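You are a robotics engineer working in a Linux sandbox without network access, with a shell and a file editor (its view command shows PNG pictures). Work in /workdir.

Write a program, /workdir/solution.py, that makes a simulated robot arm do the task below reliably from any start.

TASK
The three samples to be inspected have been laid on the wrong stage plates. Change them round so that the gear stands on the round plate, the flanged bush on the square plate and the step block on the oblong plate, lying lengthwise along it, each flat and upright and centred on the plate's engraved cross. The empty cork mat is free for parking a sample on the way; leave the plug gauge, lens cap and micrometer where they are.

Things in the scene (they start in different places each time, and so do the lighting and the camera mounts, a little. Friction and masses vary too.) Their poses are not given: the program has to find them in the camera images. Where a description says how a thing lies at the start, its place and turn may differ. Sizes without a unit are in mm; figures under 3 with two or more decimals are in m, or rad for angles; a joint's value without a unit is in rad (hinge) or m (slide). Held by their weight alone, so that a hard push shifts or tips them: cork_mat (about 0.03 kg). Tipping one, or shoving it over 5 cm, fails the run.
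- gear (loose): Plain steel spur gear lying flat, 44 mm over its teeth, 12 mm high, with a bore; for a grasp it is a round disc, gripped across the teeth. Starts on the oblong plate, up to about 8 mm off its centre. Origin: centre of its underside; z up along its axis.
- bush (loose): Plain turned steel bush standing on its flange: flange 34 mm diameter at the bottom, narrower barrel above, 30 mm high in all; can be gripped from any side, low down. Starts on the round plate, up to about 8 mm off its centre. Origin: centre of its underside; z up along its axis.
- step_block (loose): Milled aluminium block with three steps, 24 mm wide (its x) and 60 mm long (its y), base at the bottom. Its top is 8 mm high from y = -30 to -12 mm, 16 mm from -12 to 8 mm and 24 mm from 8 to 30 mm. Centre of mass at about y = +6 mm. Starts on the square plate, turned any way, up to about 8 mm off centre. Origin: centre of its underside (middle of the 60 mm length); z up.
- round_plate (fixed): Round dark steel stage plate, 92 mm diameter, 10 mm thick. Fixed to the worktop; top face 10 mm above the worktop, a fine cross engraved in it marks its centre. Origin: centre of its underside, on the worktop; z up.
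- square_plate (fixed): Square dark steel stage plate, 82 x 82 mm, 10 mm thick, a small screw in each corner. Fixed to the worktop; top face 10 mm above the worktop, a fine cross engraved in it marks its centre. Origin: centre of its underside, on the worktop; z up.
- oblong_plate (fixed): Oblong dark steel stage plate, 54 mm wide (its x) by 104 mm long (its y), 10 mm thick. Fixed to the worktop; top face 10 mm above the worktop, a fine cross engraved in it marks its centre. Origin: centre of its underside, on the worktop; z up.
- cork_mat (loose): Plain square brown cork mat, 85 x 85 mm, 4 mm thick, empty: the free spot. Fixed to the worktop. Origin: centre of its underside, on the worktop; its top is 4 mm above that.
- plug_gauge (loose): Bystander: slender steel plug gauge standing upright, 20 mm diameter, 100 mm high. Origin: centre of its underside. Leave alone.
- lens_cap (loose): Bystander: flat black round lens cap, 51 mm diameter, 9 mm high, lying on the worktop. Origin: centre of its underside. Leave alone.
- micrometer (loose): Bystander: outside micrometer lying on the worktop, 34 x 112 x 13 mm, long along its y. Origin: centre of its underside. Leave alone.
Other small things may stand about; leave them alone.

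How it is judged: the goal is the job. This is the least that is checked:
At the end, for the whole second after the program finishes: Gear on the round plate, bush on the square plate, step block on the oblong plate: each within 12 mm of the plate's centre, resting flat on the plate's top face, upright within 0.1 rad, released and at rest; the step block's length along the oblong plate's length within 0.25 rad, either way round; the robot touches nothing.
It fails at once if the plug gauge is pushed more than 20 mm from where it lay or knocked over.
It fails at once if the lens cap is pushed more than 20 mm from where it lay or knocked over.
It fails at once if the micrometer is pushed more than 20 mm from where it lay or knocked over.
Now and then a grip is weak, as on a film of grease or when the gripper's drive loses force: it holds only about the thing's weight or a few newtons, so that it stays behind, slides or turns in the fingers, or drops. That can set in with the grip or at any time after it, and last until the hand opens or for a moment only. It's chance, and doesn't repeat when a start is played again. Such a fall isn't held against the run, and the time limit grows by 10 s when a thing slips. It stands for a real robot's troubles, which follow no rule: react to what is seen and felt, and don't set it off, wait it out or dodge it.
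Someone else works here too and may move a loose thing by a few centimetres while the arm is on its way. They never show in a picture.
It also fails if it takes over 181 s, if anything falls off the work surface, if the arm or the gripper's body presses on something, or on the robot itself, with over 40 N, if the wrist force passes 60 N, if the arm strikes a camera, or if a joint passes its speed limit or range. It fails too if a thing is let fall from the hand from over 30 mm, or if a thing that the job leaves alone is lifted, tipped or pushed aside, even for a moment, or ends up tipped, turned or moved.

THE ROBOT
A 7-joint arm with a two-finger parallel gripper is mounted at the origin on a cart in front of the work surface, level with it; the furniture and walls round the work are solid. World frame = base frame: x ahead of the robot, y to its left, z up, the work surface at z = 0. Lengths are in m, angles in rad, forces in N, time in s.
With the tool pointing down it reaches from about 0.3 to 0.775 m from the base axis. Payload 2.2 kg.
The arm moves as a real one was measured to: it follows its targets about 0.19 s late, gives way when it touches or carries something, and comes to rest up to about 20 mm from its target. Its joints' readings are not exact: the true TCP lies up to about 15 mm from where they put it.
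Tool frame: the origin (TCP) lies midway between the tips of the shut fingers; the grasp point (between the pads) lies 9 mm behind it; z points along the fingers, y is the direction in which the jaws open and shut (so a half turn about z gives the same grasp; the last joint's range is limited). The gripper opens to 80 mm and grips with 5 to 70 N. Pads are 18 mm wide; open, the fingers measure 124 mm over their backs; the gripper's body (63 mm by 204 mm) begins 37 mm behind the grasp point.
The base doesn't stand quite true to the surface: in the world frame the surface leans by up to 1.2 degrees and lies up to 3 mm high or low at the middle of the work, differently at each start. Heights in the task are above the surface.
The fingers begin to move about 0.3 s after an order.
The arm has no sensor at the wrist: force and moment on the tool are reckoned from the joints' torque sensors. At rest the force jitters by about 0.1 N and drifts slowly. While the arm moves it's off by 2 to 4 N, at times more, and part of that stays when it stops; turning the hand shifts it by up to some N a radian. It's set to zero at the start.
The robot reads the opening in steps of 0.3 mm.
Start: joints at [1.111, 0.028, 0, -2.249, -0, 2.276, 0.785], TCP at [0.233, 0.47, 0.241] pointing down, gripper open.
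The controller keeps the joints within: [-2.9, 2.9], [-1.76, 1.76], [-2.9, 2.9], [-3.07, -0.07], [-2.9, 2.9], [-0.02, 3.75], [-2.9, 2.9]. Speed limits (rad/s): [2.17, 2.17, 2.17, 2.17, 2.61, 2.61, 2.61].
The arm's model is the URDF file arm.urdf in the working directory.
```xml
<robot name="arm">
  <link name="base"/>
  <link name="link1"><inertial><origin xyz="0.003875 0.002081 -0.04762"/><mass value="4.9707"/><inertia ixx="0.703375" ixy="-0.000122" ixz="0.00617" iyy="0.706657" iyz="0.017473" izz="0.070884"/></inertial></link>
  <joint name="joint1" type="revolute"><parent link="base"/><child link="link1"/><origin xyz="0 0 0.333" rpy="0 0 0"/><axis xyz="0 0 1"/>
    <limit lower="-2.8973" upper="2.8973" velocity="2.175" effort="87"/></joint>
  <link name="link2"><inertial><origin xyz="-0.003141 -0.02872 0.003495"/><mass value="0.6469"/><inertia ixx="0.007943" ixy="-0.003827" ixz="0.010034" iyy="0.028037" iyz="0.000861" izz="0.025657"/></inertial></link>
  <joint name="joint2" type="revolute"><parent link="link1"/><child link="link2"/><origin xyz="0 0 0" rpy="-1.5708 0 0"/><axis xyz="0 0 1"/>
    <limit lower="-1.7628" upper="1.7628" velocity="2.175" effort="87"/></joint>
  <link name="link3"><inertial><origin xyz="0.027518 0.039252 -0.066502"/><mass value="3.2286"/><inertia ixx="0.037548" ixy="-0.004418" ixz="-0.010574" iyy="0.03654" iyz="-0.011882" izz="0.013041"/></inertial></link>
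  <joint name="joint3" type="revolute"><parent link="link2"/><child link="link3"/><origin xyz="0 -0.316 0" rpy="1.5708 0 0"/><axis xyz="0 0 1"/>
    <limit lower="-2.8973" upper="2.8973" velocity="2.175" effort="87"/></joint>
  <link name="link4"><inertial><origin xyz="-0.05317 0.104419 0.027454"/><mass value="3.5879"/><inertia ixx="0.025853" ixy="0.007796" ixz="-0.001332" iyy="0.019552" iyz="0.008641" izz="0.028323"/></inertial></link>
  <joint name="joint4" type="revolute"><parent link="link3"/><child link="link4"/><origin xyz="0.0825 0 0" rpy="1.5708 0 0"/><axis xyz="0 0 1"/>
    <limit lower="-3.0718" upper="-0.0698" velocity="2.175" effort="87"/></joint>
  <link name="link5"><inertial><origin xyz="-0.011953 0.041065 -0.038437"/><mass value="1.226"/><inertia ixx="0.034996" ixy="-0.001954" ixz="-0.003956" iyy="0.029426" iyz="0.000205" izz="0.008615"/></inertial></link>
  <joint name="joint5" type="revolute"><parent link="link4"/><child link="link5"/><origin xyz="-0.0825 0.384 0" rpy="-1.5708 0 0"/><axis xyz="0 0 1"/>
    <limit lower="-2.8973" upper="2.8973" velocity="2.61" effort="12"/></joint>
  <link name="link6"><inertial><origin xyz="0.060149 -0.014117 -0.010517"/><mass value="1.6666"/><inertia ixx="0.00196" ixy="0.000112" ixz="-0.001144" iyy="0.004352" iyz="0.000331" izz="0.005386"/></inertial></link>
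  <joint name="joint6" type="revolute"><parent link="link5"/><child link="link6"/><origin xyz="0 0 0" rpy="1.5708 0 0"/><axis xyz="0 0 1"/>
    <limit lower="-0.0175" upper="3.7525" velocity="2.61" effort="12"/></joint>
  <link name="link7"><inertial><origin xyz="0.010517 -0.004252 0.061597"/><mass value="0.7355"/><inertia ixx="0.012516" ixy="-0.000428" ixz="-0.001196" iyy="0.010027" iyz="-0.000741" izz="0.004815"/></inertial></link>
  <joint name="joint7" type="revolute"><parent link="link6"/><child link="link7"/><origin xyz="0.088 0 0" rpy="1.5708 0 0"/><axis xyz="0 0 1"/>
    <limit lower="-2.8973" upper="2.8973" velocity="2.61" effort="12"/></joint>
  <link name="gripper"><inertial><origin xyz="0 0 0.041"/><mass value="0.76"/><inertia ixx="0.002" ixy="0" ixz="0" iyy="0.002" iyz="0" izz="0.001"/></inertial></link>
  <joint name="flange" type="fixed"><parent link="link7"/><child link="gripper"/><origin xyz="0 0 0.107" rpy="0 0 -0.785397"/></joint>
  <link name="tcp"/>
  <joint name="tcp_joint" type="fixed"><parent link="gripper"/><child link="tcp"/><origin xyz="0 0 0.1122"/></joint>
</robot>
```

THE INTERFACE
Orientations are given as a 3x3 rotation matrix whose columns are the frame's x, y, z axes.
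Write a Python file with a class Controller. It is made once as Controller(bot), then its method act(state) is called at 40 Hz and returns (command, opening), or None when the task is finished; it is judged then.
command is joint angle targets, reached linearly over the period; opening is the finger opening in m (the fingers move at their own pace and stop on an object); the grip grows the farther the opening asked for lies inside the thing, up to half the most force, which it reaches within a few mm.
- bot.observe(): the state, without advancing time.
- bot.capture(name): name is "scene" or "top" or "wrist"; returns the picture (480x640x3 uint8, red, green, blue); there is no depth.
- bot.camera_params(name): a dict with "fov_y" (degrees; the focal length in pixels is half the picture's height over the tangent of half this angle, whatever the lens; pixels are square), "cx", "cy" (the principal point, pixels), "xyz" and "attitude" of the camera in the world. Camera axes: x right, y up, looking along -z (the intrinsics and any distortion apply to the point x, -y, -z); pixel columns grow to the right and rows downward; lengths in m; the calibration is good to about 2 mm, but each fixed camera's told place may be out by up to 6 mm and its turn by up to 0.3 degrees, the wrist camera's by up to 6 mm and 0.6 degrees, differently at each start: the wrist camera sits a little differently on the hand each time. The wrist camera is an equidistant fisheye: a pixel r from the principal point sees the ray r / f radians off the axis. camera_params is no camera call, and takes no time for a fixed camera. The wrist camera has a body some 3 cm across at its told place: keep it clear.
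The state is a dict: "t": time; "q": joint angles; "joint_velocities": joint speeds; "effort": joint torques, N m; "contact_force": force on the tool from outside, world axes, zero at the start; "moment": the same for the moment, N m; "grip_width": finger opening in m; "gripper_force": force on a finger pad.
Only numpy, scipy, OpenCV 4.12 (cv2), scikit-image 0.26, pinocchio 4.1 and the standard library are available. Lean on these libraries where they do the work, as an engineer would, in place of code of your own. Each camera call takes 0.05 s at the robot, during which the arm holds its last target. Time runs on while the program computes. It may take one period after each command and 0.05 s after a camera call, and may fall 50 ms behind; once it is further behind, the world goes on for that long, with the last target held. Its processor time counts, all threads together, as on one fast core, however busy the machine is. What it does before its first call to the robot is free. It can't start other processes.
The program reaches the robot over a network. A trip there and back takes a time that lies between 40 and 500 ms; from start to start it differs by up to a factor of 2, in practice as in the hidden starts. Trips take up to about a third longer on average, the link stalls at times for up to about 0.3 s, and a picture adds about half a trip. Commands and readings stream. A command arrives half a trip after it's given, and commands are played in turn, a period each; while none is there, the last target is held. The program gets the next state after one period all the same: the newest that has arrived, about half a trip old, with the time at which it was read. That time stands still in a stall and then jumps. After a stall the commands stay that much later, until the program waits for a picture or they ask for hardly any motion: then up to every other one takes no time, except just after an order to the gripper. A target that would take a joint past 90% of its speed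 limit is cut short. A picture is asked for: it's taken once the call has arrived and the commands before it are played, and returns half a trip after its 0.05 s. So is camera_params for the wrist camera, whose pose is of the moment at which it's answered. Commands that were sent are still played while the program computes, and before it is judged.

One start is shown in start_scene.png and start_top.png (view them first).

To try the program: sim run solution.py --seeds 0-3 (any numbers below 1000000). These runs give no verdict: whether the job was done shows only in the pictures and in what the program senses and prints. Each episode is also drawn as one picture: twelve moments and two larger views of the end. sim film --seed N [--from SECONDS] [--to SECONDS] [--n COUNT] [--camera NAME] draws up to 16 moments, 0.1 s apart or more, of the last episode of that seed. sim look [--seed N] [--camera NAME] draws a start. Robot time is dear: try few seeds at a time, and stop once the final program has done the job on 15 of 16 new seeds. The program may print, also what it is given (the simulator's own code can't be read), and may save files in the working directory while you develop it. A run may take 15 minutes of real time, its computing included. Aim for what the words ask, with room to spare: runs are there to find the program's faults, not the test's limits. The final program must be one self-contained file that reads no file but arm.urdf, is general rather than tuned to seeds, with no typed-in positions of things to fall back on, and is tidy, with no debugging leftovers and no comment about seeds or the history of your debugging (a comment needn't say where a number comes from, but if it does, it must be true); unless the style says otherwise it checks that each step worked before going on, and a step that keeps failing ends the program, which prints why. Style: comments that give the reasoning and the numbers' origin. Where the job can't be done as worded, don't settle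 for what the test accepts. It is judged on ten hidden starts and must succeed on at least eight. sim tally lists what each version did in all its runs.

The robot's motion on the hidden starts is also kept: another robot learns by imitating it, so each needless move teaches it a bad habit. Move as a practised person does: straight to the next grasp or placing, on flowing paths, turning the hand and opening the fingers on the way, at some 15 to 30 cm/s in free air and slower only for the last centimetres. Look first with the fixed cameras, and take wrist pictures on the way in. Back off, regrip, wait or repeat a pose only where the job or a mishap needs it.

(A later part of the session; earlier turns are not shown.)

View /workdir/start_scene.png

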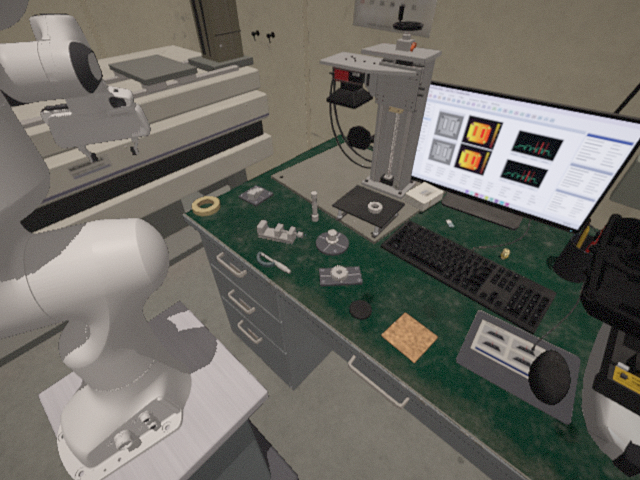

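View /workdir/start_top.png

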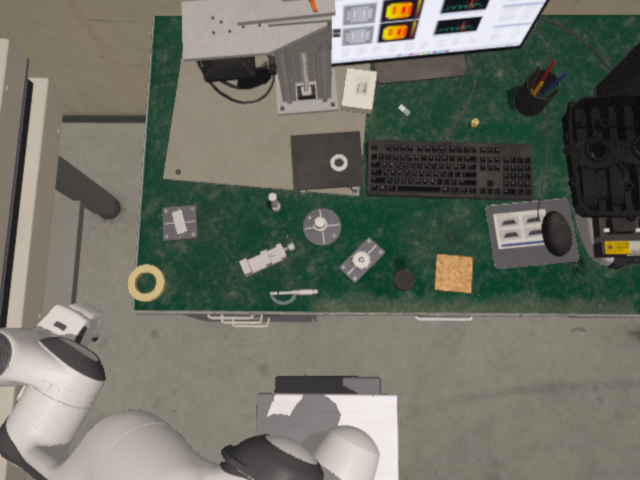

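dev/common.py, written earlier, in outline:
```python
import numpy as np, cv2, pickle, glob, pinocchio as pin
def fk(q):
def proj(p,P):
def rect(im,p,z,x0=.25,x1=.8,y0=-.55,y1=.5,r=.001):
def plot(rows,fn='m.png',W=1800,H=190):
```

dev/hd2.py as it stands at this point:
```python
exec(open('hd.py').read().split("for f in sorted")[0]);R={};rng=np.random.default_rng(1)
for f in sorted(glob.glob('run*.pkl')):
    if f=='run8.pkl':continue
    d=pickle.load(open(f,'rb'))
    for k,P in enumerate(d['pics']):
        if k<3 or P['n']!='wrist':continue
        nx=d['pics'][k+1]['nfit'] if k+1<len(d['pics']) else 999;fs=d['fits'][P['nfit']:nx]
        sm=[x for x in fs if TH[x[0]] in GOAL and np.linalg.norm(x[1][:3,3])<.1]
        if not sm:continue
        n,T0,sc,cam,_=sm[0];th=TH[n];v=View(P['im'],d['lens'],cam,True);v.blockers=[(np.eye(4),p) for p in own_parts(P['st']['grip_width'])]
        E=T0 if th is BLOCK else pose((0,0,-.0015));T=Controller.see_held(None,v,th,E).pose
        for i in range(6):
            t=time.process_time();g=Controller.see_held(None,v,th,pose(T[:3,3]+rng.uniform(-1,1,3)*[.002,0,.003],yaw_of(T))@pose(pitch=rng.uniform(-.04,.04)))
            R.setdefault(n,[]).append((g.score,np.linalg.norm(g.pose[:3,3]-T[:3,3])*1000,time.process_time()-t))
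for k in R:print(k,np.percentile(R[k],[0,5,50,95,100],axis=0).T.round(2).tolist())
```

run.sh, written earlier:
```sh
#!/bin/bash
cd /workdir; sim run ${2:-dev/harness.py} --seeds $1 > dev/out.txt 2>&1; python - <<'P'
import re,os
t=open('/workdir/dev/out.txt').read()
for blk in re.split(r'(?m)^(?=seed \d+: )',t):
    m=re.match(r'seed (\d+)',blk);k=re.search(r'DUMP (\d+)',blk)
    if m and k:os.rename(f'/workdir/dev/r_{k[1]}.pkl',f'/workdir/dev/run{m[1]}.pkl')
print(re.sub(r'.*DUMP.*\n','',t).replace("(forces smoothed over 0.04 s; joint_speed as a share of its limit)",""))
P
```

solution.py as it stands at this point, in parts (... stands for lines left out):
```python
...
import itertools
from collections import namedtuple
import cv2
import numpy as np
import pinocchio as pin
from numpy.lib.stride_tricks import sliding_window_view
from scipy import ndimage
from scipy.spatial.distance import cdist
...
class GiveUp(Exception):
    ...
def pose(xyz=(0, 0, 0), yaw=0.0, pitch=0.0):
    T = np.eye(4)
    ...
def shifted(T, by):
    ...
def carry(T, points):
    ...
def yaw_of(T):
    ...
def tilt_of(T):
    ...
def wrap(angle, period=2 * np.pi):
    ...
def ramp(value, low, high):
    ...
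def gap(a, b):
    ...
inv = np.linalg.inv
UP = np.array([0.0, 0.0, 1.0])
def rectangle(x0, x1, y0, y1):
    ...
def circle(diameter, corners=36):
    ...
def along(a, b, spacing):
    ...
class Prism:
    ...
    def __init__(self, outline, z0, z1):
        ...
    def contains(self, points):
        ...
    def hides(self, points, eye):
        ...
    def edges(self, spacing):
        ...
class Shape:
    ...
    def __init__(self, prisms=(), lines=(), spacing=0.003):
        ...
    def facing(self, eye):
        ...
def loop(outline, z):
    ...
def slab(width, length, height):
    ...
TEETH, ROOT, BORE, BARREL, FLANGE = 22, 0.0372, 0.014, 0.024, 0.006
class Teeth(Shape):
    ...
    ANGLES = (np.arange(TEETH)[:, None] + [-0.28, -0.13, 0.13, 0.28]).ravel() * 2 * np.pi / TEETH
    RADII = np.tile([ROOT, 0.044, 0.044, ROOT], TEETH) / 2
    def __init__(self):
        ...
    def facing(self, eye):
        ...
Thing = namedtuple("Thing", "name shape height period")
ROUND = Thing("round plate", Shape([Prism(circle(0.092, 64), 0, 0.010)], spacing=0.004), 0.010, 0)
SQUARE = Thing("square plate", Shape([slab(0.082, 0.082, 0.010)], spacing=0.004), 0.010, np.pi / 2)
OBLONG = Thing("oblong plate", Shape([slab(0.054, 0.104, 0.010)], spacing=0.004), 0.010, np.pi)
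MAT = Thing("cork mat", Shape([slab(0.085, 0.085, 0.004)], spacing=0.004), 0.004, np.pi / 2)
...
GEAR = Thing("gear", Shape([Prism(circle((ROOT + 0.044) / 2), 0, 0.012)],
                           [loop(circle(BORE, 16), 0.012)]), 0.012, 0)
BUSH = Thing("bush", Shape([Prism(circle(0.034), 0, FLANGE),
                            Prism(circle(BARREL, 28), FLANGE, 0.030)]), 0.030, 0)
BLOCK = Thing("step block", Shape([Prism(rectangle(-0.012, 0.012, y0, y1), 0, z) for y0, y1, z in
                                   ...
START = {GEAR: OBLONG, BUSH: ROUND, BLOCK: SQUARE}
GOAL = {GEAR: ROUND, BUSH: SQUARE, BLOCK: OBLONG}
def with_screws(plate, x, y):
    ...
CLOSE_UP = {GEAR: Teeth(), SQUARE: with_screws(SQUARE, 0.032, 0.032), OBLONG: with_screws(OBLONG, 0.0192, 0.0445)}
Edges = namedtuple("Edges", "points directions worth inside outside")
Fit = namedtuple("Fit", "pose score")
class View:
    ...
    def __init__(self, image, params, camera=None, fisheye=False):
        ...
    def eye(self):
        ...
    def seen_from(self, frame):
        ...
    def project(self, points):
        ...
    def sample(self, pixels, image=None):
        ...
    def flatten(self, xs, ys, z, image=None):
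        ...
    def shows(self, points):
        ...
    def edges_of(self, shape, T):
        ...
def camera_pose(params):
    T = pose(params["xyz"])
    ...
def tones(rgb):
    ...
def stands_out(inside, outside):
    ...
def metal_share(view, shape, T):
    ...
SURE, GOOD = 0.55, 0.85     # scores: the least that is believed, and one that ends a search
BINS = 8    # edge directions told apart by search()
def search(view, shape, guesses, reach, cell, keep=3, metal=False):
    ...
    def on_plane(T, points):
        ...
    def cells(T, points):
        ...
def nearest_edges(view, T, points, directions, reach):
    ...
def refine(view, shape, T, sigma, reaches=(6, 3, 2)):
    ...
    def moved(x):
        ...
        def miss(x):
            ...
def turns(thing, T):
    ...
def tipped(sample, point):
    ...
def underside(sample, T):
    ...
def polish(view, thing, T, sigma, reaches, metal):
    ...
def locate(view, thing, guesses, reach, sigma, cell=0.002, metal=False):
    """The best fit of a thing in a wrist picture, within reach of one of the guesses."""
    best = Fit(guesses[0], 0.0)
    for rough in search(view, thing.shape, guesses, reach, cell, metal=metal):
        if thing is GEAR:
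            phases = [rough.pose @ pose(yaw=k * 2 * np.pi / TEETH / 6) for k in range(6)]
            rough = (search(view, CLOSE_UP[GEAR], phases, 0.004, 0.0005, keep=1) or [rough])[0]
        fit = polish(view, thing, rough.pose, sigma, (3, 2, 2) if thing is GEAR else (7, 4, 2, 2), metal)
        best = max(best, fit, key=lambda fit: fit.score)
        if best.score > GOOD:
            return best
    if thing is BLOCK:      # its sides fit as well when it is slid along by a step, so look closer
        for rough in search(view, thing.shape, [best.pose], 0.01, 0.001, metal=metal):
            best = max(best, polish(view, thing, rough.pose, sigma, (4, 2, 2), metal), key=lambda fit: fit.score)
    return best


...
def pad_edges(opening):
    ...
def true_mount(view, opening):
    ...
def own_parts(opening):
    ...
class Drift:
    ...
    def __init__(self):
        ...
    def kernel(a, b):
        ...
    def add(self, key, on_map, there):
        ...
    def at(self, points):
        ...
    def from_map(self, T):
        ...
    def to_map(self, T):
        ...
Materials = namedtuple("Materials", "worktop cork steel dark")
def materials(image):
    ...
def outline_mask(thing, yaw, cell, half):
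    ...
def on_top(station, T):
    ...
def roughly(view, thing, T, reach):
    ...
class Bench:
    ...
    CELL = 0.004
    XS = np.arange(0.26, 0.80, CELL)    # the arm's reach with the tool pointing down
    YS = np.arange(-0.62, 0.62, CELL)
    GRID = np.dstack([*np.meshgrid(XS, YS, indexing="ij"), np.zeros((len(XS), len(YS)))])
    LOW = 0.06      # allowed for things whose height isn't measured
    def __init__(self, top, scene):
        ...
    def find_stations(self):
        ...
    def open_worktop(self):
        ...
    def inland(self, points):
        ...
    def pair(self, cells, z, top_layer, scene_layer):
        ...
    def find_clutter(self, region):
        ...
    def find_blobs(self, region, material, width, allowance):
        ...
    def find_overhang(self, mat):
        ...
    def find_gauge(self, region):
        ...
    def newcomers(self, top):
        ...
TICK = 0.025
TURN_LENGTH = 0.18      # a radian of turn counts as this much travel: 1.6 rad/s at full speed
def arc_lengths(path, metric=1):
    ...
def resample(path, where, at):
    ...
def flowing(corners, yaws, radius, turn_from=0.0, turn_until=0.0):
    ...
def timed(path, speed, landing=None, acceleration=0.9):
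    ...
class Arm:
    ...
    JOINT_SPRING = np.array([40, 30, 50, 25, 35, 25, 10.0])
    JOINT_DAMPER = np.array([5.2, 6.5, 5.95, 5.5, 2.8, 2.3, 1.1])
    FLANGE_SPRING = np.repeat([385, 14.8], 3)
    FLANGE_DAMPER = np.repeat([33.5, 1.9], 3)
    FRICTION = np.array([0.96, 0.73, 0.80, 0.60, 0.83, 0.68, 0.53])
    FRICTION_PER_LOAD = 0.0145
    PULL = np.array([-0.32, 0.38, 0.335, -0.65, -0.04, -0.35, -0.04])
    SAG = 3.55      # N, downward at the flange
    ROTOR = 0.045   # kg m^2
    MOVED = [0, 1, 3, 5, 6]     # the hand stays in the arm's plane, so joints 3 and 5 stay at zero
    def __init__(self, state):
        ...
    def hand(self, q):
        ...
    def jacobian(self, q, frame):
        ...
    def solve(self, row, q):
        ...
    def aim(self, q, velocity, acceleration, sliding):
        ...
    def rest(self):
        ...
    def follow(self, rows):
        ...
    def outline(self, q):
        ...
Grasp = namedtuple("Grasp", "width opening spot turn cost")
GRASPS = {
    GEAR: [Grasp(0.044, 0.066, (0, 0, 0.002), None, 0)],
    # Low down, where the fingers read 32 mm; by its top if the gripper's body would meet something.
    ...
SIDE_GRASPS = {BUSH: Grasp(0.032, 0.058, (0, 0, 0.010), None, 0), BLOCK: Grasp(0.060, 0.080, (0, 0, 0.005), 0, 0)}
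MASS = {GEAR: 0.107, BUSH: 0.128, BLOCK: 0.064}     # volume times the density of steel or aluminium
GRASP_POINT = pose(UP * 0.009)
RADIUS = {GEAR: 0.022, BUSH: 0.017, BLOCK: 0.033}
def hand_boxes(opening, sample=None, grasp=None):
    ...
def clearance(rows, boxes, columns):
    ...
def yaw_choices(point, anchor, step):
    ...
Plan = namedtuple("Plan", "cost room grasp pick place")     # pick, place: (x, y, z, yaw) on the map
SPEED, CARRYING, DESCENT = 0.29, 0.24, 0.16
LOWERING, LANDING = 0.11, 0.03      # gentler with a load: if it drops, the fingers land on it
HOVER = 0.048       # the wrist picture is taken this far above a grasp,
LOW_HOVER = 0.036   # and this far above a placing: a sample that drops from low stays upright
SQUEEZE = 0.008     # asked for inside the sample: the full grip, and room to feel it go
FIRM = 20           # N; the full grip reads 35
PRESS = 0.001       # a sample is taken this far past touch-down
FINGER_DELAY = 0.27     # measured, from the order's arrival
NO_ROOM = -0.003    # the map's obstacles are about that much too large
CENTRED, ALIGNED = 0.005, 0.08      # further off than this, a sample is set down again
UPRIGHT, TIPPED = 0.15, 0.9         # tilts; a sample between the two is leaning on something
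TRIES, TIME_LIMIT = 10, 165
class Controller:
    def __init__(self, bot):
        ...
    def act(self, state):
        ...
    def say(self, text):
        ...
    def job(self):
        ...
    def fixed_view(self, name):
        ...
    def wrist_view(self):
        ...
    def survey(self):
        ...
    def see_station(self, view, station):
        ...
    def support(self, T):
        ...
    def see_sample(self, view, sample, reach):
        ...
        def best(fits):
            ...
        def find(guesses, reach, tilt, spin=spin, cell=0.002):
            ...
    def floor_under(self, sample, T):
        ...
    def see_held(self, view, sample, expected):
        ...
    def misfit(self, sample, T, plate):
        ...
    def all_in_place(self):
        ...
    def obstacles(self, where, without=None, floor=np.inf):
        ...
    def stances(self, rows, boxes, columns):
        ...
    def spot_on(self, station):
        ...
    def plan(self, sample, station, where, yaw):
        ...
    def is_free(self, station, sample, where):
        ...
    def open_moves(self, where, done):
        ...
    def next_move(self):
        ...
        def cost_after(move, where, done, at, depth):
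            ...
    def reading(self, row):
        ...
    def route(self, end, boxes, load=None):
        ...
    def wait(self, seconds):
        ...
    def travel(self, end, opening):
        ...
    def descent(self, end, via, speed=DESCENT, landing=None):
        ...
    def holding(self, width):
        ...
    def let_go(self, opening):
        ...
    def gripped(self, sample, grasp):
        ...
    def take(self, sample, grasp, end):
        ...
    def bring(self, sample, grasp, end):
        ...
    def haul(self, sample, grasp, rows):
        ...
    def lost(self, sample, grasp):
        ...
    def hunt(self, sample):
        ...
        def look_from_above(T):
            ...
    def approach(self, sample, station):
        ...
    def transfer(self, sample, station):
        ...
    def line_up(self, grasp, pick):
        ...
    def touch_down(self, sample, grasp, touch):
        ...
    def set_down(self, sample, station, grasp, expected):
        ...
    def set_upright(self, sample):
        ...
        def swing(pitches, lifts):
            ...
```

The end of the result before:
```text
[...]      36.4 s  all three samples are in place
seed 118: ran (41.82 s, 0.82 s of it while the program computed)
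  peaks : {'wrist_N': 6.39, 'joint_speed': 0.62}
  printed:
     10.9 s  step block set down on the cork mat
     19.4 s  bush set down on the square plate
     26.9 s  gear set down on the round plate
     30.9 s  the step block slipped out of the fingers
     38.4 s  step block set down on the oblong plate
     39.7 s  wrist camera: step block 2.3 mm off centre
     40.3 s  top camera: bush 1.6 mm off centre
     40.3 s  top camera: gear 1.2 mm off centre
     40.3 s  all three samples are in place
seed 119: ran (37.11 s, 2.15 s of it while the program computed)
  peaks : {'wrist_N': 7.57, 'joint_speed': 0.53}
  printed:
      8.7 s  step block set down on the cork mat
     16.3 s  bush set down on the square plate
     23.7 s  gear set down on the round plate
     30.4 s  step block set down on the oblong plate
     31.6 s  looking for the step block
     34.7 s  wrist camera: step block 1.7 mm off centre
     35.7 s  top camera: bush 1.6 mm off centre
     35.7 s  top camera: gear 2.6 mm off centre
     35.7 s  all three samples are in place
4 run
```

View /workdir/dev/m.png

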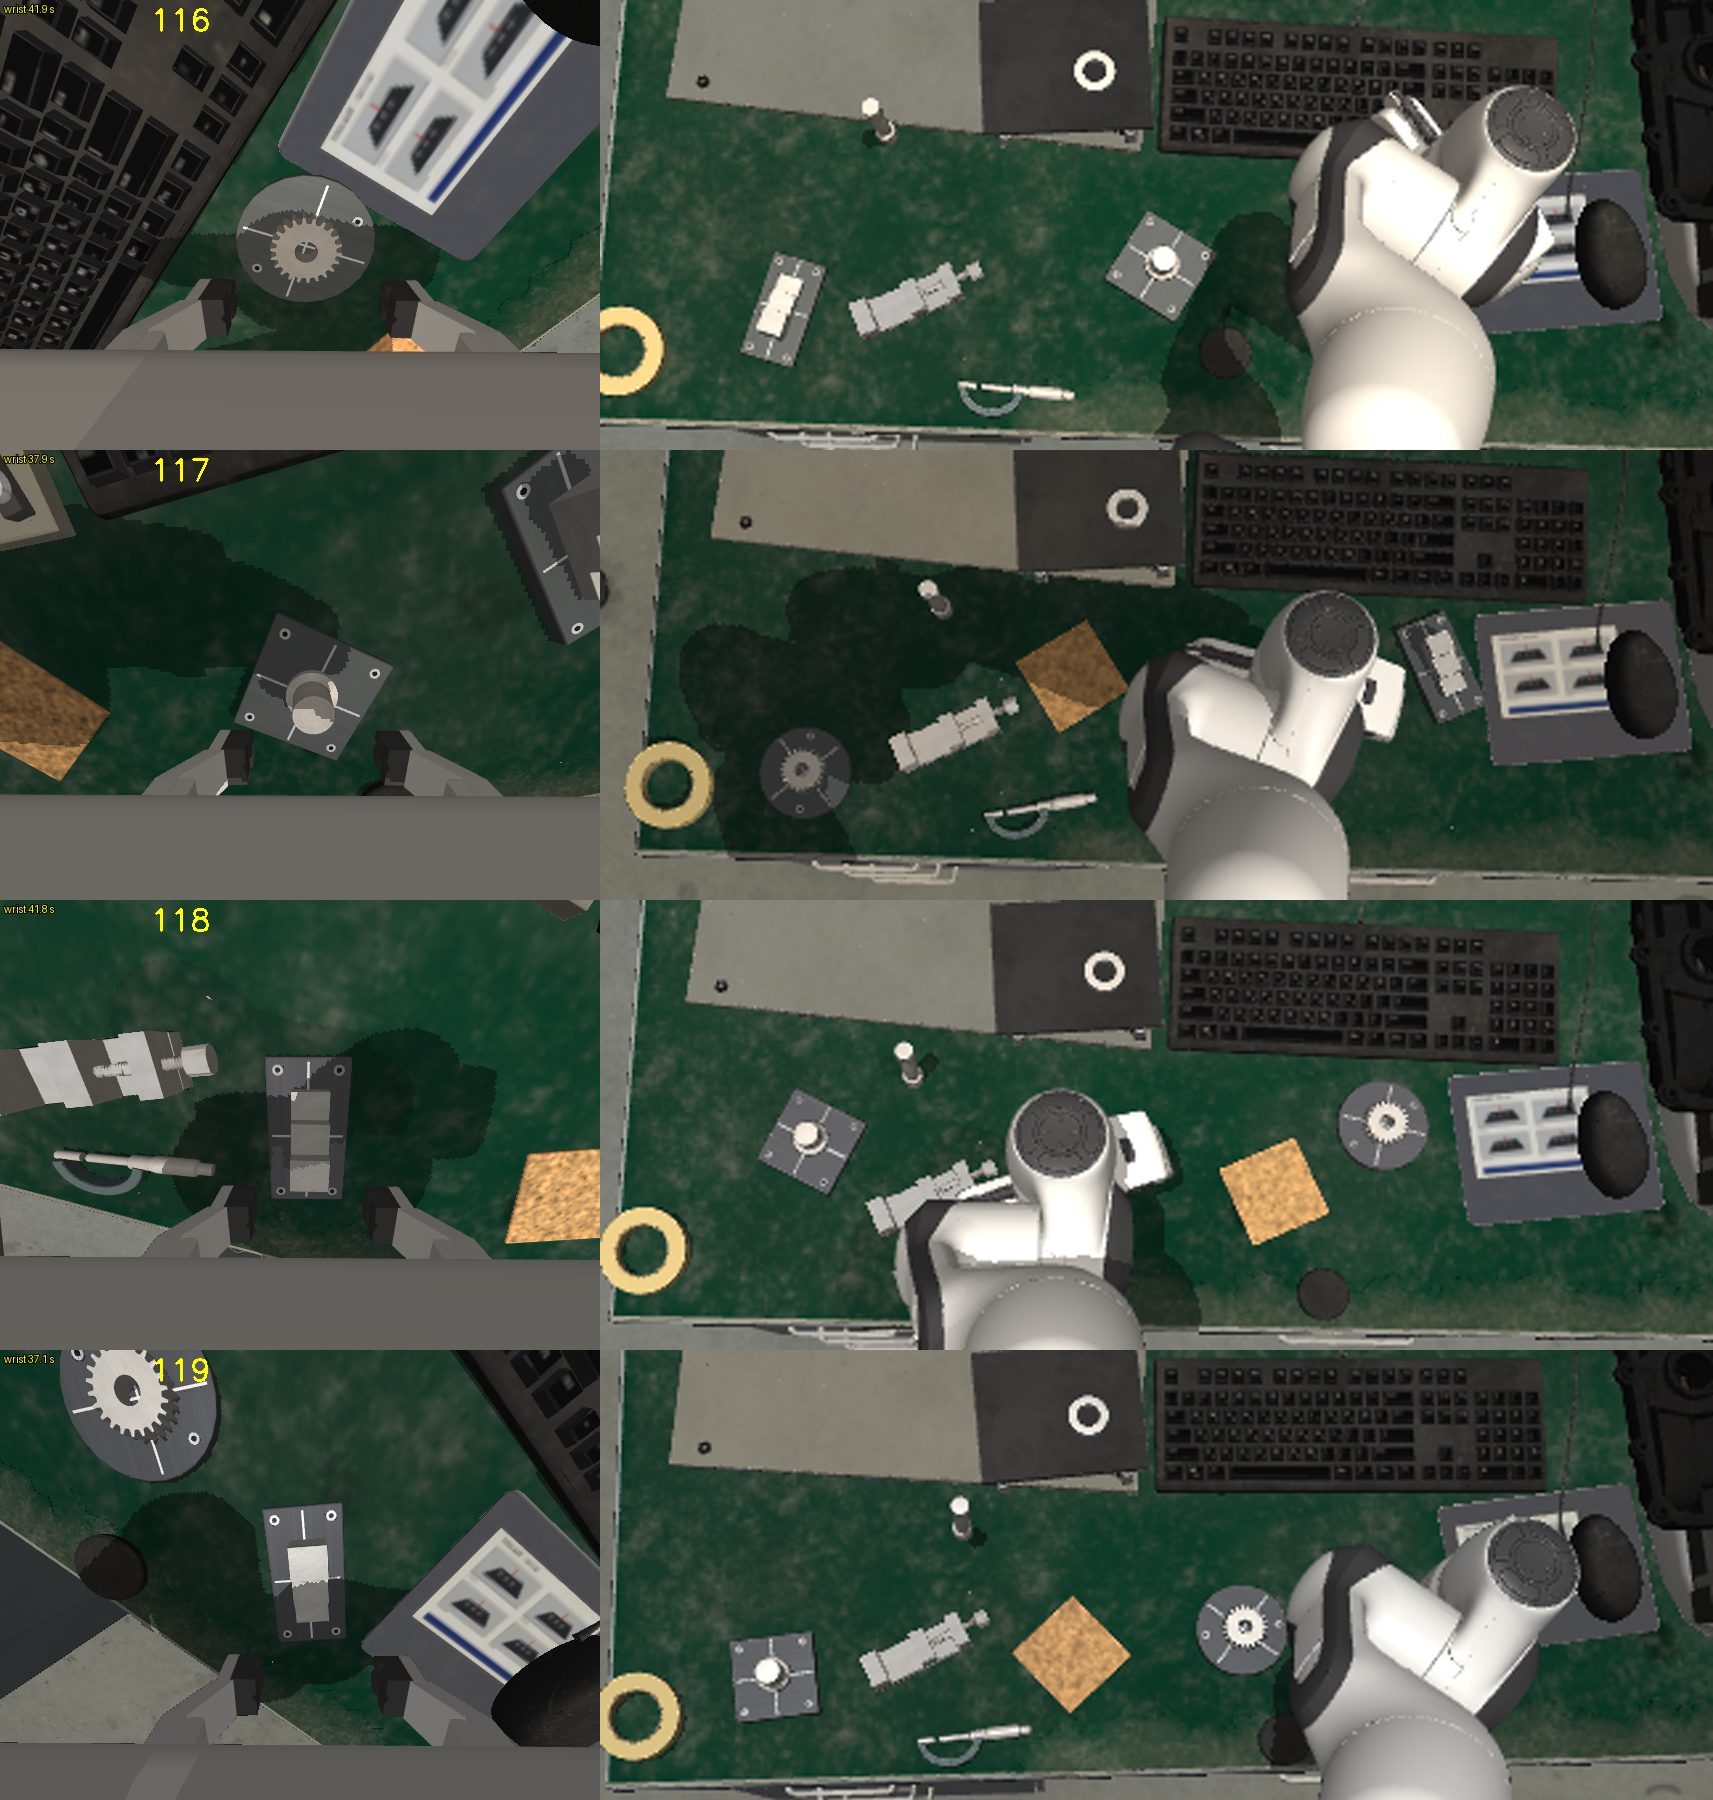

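```bash
cd /workdir/dev; ./run.sh 119 | tail -n 10; python show.py 119 | tail -n 5 | cut -c1-500
```

View /workdir/dev/m2.png

```text
     23.7 s  gear set down on the round plate
     30.4 s  step block set down on the oblong plate
     31.6 s  looking for the step block
     34.7 s  wrist camera: step block 1.7 mm off centre
     35.7 s  top camera: bush 1.6 mm off centre
     35.7 s  top camera: gear 2.6 mm off centre
     35.7 s  all three samples are in place
seed 119 drawn, picture: /workdir/pics/film_126_119.png
1 run

10 wrist 29.3 err [-0.6  0.2 -1. ] -0.001 0.003  | step block 0.91 [-8.  -0.1 -7.8] tilt 0.02 | oblong plate 0.97 [ 459.5 -330.5    3.2] tilt 0.00
11 wrist 31.6 err [-0.4  0.2 -0. ] 0.0 0.001  | oblong plate 0.97 [ 459.5 -330.9    3.4] tilt 0.01 | step block 0.55 [ 460.1 -332.    13.1] tilt 0.01 | step block 0.60 [ 462.8 -328.6   19.2] tilt 0.17
12 wrist 32.9 err [-0.3  0.3 -0. ] -0.0 0.001  | step block 0.54 [ 457.1 -336.5   18.7] tilt 0.00 | step block 0.61 [ 457.2 -336.4   21.8] tilt 0.17 | step block 0.40 [ 481.  -315.6   57. ] tilt 0.20 | step block 0.62 [ 457.3 -336.2   23.2] tilt 0.21 | step block 0.51 [ 450.  -328.8   31.2] tilt 1.47 | step block 0.41 [ 430.3 -324.4   15.5] tilt 1.65 | step block 0.89 [ 456.1 -337.8   29.9] tilt 2.69
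13 wrist 34.7 err [-0.2  0.1  0. ] 0.0 0.001  | oblong plate 0.97 [ 459.1 -331.1    3.2] tilt 0.01 | step block 0.48 [ 456.8 -335.7   14.1] tilt 0.02 | step block 0.93 [ 460.  -332.5   13.5] tilt 0.03 | step block 0.47 [ 481.4 -320.1   47.5] tilt 0.25 | step block 0.91 [ 460.  -332.5   13.2] tilt 0.04 | step block 0.28 [ 452.9 -326.7   25.3] tilt 1.56 | step block 0.51 [ 464.3 -342.3   26. ] tilt 1.49 | step block 0.68 [ 459.3 -331.6   40.1] tilt 2.94
14 top 35.7 err [-0.2  0.1  0. ] 0.0 0.001
```

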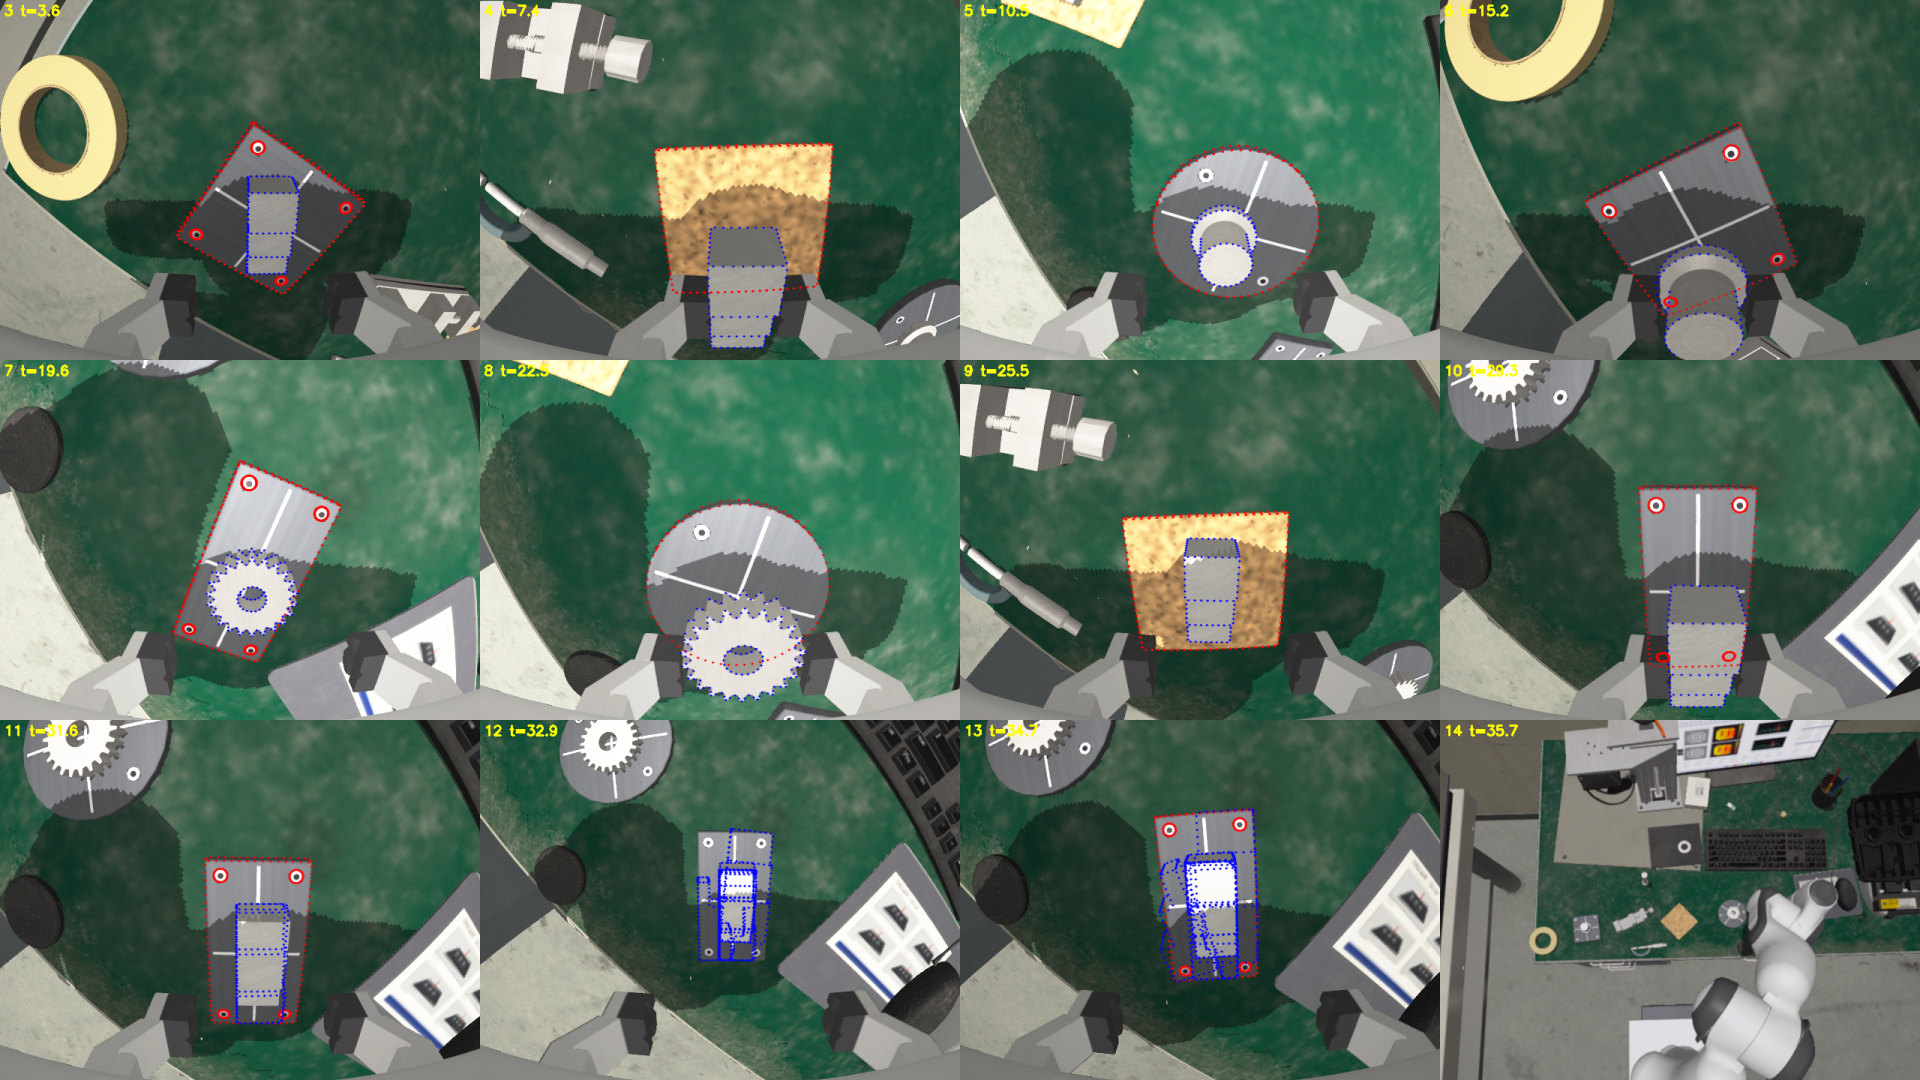

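```bash
cd /workdir/dev; cat > b119.py <<'E'
from common import *
import sys,os,time
os.chdir('/workdir');exec(open('solution.py').read());os.chdir('dev')
d=pickle.load(open('run119.pkl','rb'));true=[x for x in d['fits'] if x[0]=='step block' and x[2]>.9][-1][1];true=pose((*true[:2,3],.0134),yaw_of(true));IM=[]
for k in (11,12,13):
    P=d['pics'][k];cam=d['fits'][P['nfit']][3];v=View(P['im'],d['lens'],cam,True);v.blockers=[(cam@inv(d['mount']),p) for p in own_parts(P['st']['grip_width'])]
    sg=[.02,.02,.006,.02,.02,.2];f=lambda g:(round(float(g.score),2),round(gap(g.pose,true)*1000,1),round(wrap(yaw_of(g.pose)-yaw_of(true)),2))
    print(k,[f(g) for g in search(v,BLOCK.shape,turns(BLOCK,true),.055,.002,keep=6,metal=True)],[f(g) for g in search(v,BLOCK.shape,[true],.02,.002,metal=True)])
    for r in ((7,4,2,2),(3,2,2)):g=polish(v,BLOCK,true,sg,r,True);print('   ',f(g),metal_share(v,BLOCK.shape,g.pose))
    print('   locate',f(locate(v,BLOCK,turns(BLOCK,true),.055,sg,metal=True)))
    im=cv2.resize(v.image[180:440,220:440],None,fx=3,fy=3)
    for u in v.project(carry(g.pose,v.edges_of(BLOCK.shape,g.pose)[0])):cv2.circle(im,tuple(np.int32((u-[220,180])*3+1)),1,(255,0,0),-1)
    IM.append(im)
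montage(IM,3,'m.png')
E
OMP_NUM_THREADS=1 python b119.py
```

View /workdir/dev/m.png

```text
11 [(0.59, np.float64(11.3), np.float64(0.0)), (0.51, np.float64(0.0), np.float64(3.01)), (0.46, np.float64(12.8), np.float64(-0.13)), (0.45, np.float64(11.7), np.float64(0.13)), (0.45, np.float64(2.8), np.float64(-3.14)), (0.41, np.float64(2.0), np.float64(-3.01))] [(0.59, np.float64(11.3), np.float64(0.0)), (0.57, np.float64(0.0), np.float64(0.0)), (0.33, np.float64(10.0), np.float64(0.0))]
    (0.89, np.float64(0.7), np.float64(0.0)) 1.0
    (0.89, np.float64(0.8), np.float64(0.0)) 1.0
   locate (0.89, np.float64(0.7), np.float64(0.0))
12 [(0.58, np.float64(7.2), np.float64(-3.14)), (0.57, np.float64(2.0), np.float64(0.0)), (0.5, np.float64(7.2), np.float64(3.01)), (0.46, np.float64(17.0), np.float64(-0.13)), (0.45, np.float64(6.3), np.float64(-3.01)), (0.41, np.float64(6.3), np.float64(0.13))] [(0.57, np.float64(2.0), np.float64(0.0)), (0.48, np.float64(15.6), np.float64(0.0)), (0.4, np.float64(8.9), np.float64(0.0))]
    (0.92, np.float64(1.0), np.float64(0.0)) 1.0
    (0.92, np.float64(1.0), np.float64(0.0)) 1.0
   locate (0.92, np.float64(1.0), np.float64(0.0))
13 [(0.62, np.float64(5.7), np.float64(-3.14)), (0.59, np.float64(2.8), np.float64(0.0)), (0.5, np.float64(4.5), np.float64(3.01)), (0.5, np.float64(4.5), np.float64(-3.01)), (0.43, np.float64(4.5), np.float64(0.13)), (0.4, np.float64(2.0), np.float64(-0.13))] [(0.59, np.float64(2.8), np.float64(0.0)), (0.49, np.float64(14.1), np.float64(0.0)), (0.38, np.float64(5.7), np.float64(0.0))]
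    (0.94, np.float64(0.2), np.float64(0.0)) 1.0
    (0.94, np.float64(0.2), np.float64(0.0)) 1.0
   locate (0.94, np.float64(0.2), np.float64(0.0))
```

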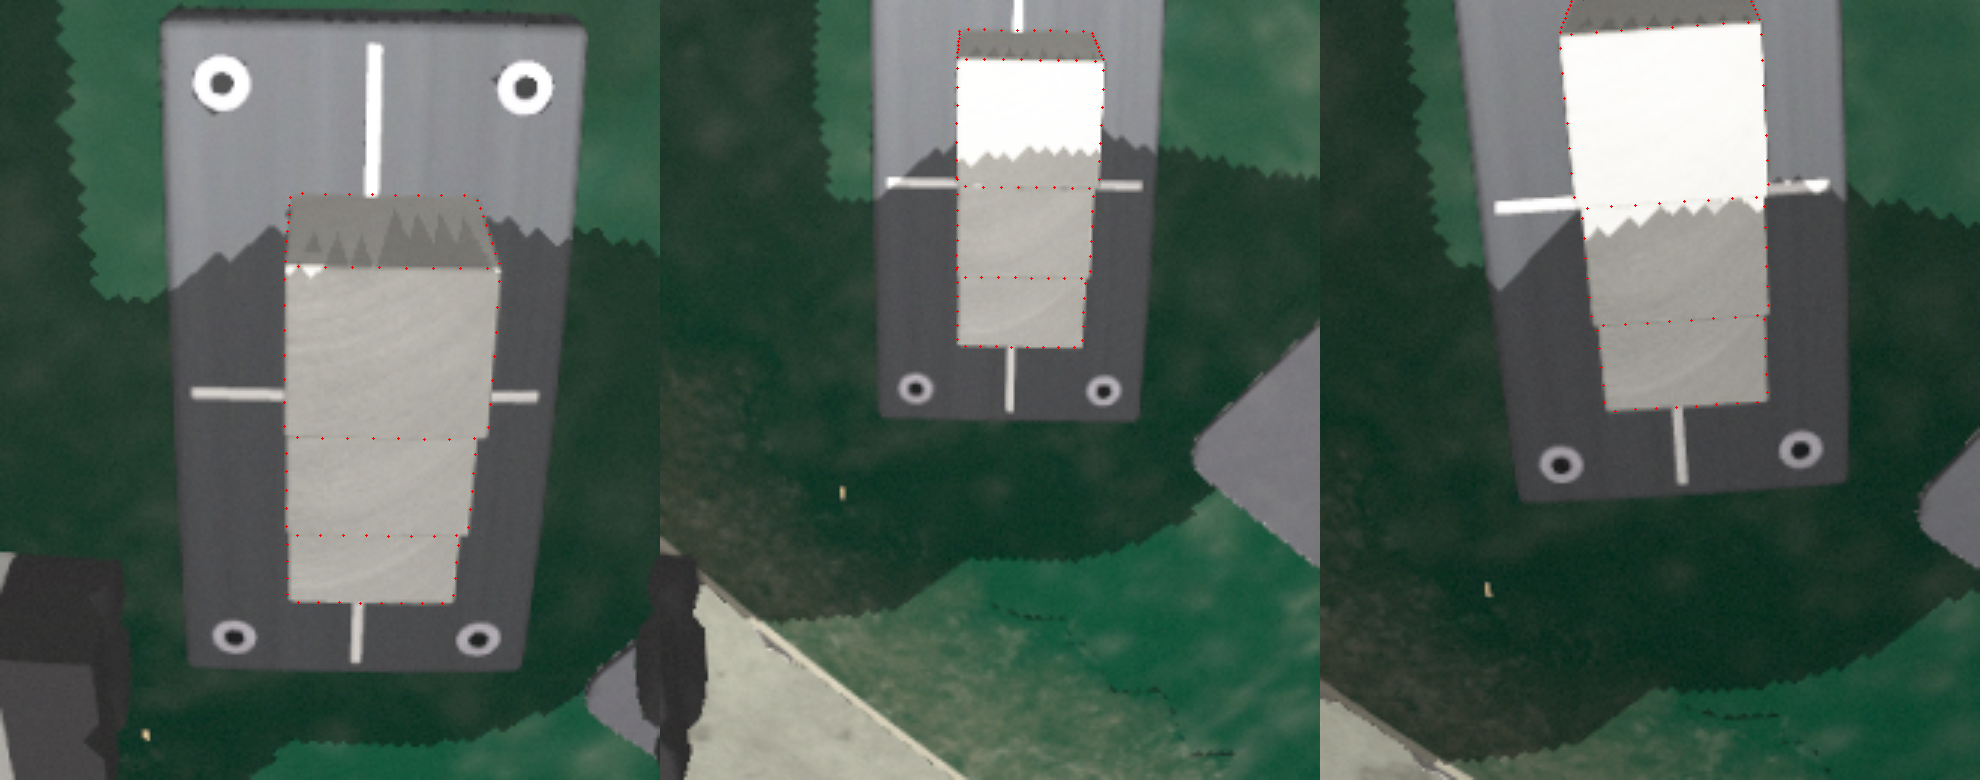

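```bash
cd /workdir/dev; cat > bl2.py <<'E'
from common import *
import sys,os,time
os.chdir('/workdir');exec(open('solution.py').read());os.chdir('dev')
TH={t.name:t for t in [ROUND,SQUARE,OBLONG,MAT,GEAR,BUSH,BLOCK]};rng=np.random.default_rng(0);R={}
class Bn:pass
for f in sorted(glob.glob('run*.pkl')):
    if f[3:-4] in('8','9','18','21','17'):continue
    d=pickle.load(open(f,'rb'))
    for k,P in enumerate(d['pics']):
        if k<3 or P['n']!='wrist':continue
        nx=d['pics'][k+1]['nfit'] if k+1<len(d['pics']) else 999;fs=d['fits'][P['nfit']:nx]
        st=[x for x in fs if TH[x[0]] not in GOAL];sm=[x for x in fs if TH[x[0]] in GOAL and np.linalg.norm(x[1][:3,3])>.1]
        if not st or not sm:continue
        th=TH[sm[0][0]];cam=sm[0][3];v=View(P['im'],d['lens'],cam,True);hand=cam@inv(d['mount']);v.blockers=[(hand,p) for p in own_parts(P['st']['grip_width'])]
        c=Controller.__new__(Controller);c.drift=Drift();c.bench=Bn();S=max(st,key=lambda x:x[2]);c.bench.stations={TH[S[0]]:pose(S[1][:3,3],yaw_of(S[1]))};c.fallen=set();out=[]
        for i in range(8 if th is BLOCK else 3):
            c.where={th:on_top(TH[S[0]],pose(S[1][:3,3]+[*rng.uniform(-.015,.015,2),0],rng.uniform(0,7)))};t=time.process_time();ok=c.see_sample(v,th,.055);t=time.process_time()-t
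            out.append((polish(v,th,c.where[th],[1e-5]*6,(2,),True).score*ok,c.where[th],t))
        b=max(out,key=lambda x:x[0])
        for sc,T,t in out:
            e=gap(T,b[1])*1000;y=abs(wrap(yaw_of(T)-yaw_of(b[1]))) if th is BLOCK else 0;R.setdefault(th.name,[]).append((sc,e,y,t))
            if e>2.5 or y>.05 or sc<.62:print(f,k,th.name,round(sc,2),round(b[0],2),round(e,1),round(y,2))
for k in R:print(k,len(R[k]),np.percentile(R[k],[0,5,50,95,100],axis=0).T.round(2).tolist())
E
OMP_NUM_THREADS=1 python bl2.py; cd ..; python - <<'E'
exec(open('dev/ed.py').read())
between("    if thing is BLOCK:      # its sides","    return best\n\n\n# ----",'''    if thing is BLOCK:      # its sides fit as well when it is slid along or turned end for end, so look closer
        same = shifted(best.pose, UP * (guesses[0][2, 3] - best.pose[2, 3]))
        for T in (same, pose(same[:3, 3], np.pi) @ shifted(same, -same[:3, 3])):
            for rough in search(view, thing.shape, [T], 0.016, 0.001, metal=metal):
                fit = polish(view, thing, rough.pose, sigma, (4, 2, 2), metal)
                best = max(best, fit, key=lambda fit: fit.score)
''')
save()
E
cd dev; echo AFTER; OMP_NUM_THREADS=1 python bl2.py;  OMP_NUM_THREADS=1 python hd2.py
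```

```text
run119.pkl 11 step block 0.0 0.9 11.4 1.17
run119.pkl 11 step block 0.0 0.9 16.7 1.52
run119.pkl 11 step block 0.64 0.9 10.6 3.14
run119.pkl 11 step block 0.64 0.9 10.6 3.14
run2.pkl 7 step block 0.0 0.98 16.6 1.57
run2.pkl 7 step block 0.0 0.98 13.2 0.4
run2.pkl 7 step block 0.6 0.98 22.7 3.09
run2.pkl 7 step block 0.0 0.98 12.4 2.6
run2.pkl 7 step block 0.69 0.98 22.8 3.12
run2.pkl 7 step block 0.0 0.98 20.2 1.44
bush 147 [[0.83, 0.87, 0.95, 0.99, 1.0], [0.0, 0.0, 0.01, 0.05, 0.17], [0.0, 0.0, 0.0, 0.0, 0.0], [0.01, 0.01, 0.02, 0.02, 0.05]]
gear 144 [[0.75, 0.8, 0.92, 0.98, 0.99], [0.0, 0.0, 0.01, 0.05, 0.1], [0.0, 0.0, 0.0, 0.0, 0.0], [0.02, 0.02, 0.02, 0.08, 0.08]]
step block 304 [[0.0, 0.84, 0.94, 1.0, 1.0], [0.0, 0.0, 0.0, 0.25, 22.76], [0.0, 0.0, 0.0, 0.0, 3.14], [0.06, 0.06, 0.07, 0.1, 0.15]]
AFTER
run2.pkl 7 step block 0.0 0.98 16.6 1.57
run2.pkl 7 step block 0.0 0.98 13.2 0.4
run2.pkl 7 step block 0.0 0.98 12.4 2.6
run2.pkl 7 step block 0.0 0.98 20.2 1.44
bush 147 [[0.83, 0.87, 0.95, 0.99, 1.0], [0.0, 0.0, 0.01, 0.05, 0.17], [0.0, 0.0, 0.0, 0.0, 0.0], [0.01, 0.01, 0.02, 0.02, 0.05]]
gear 144 [[0.75, 0.8, 0.92, 0.98, 0.99], [0.0, 0.0, 0.01, 0.05, 0.1], [0.0, 0.0, 0.0, 0.0, 0.0], [0.02, 0.02, 0.02, 0.09, 0.09]]
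step block 304 [[0.0, 0.87, 0.94, 1.0, 1.0], [0.0, 0.0, 0.0, 0.06, 20.24], [0.0, 0.0, 0.0, 0.0, 2.6], [0.06, 0.06, 0.07, 0.11, 0.19]]
bush [[0.61, 0.76, 0.96, 1.0, 1.0], [0.0, 0.0, 0.02, 0.08, 11.55], [0.01, 0.01, 0.01, 0.07, 0.07]]
gear [[0.77, 0.79, 0.92, 0.98, 1.0], [0.0, 0.0, 0.05, 0.25, 0.46], [0.01, 0.01, 0.02, 0.1, 0.11]]
step block [[0.74, 0.86, 0.97, 1.0, 1.0], [0.0, 0.0, 0.04, 0.23, 1.48], [0.01, 0.01, 0.01, 0.06, 0.14]]
```

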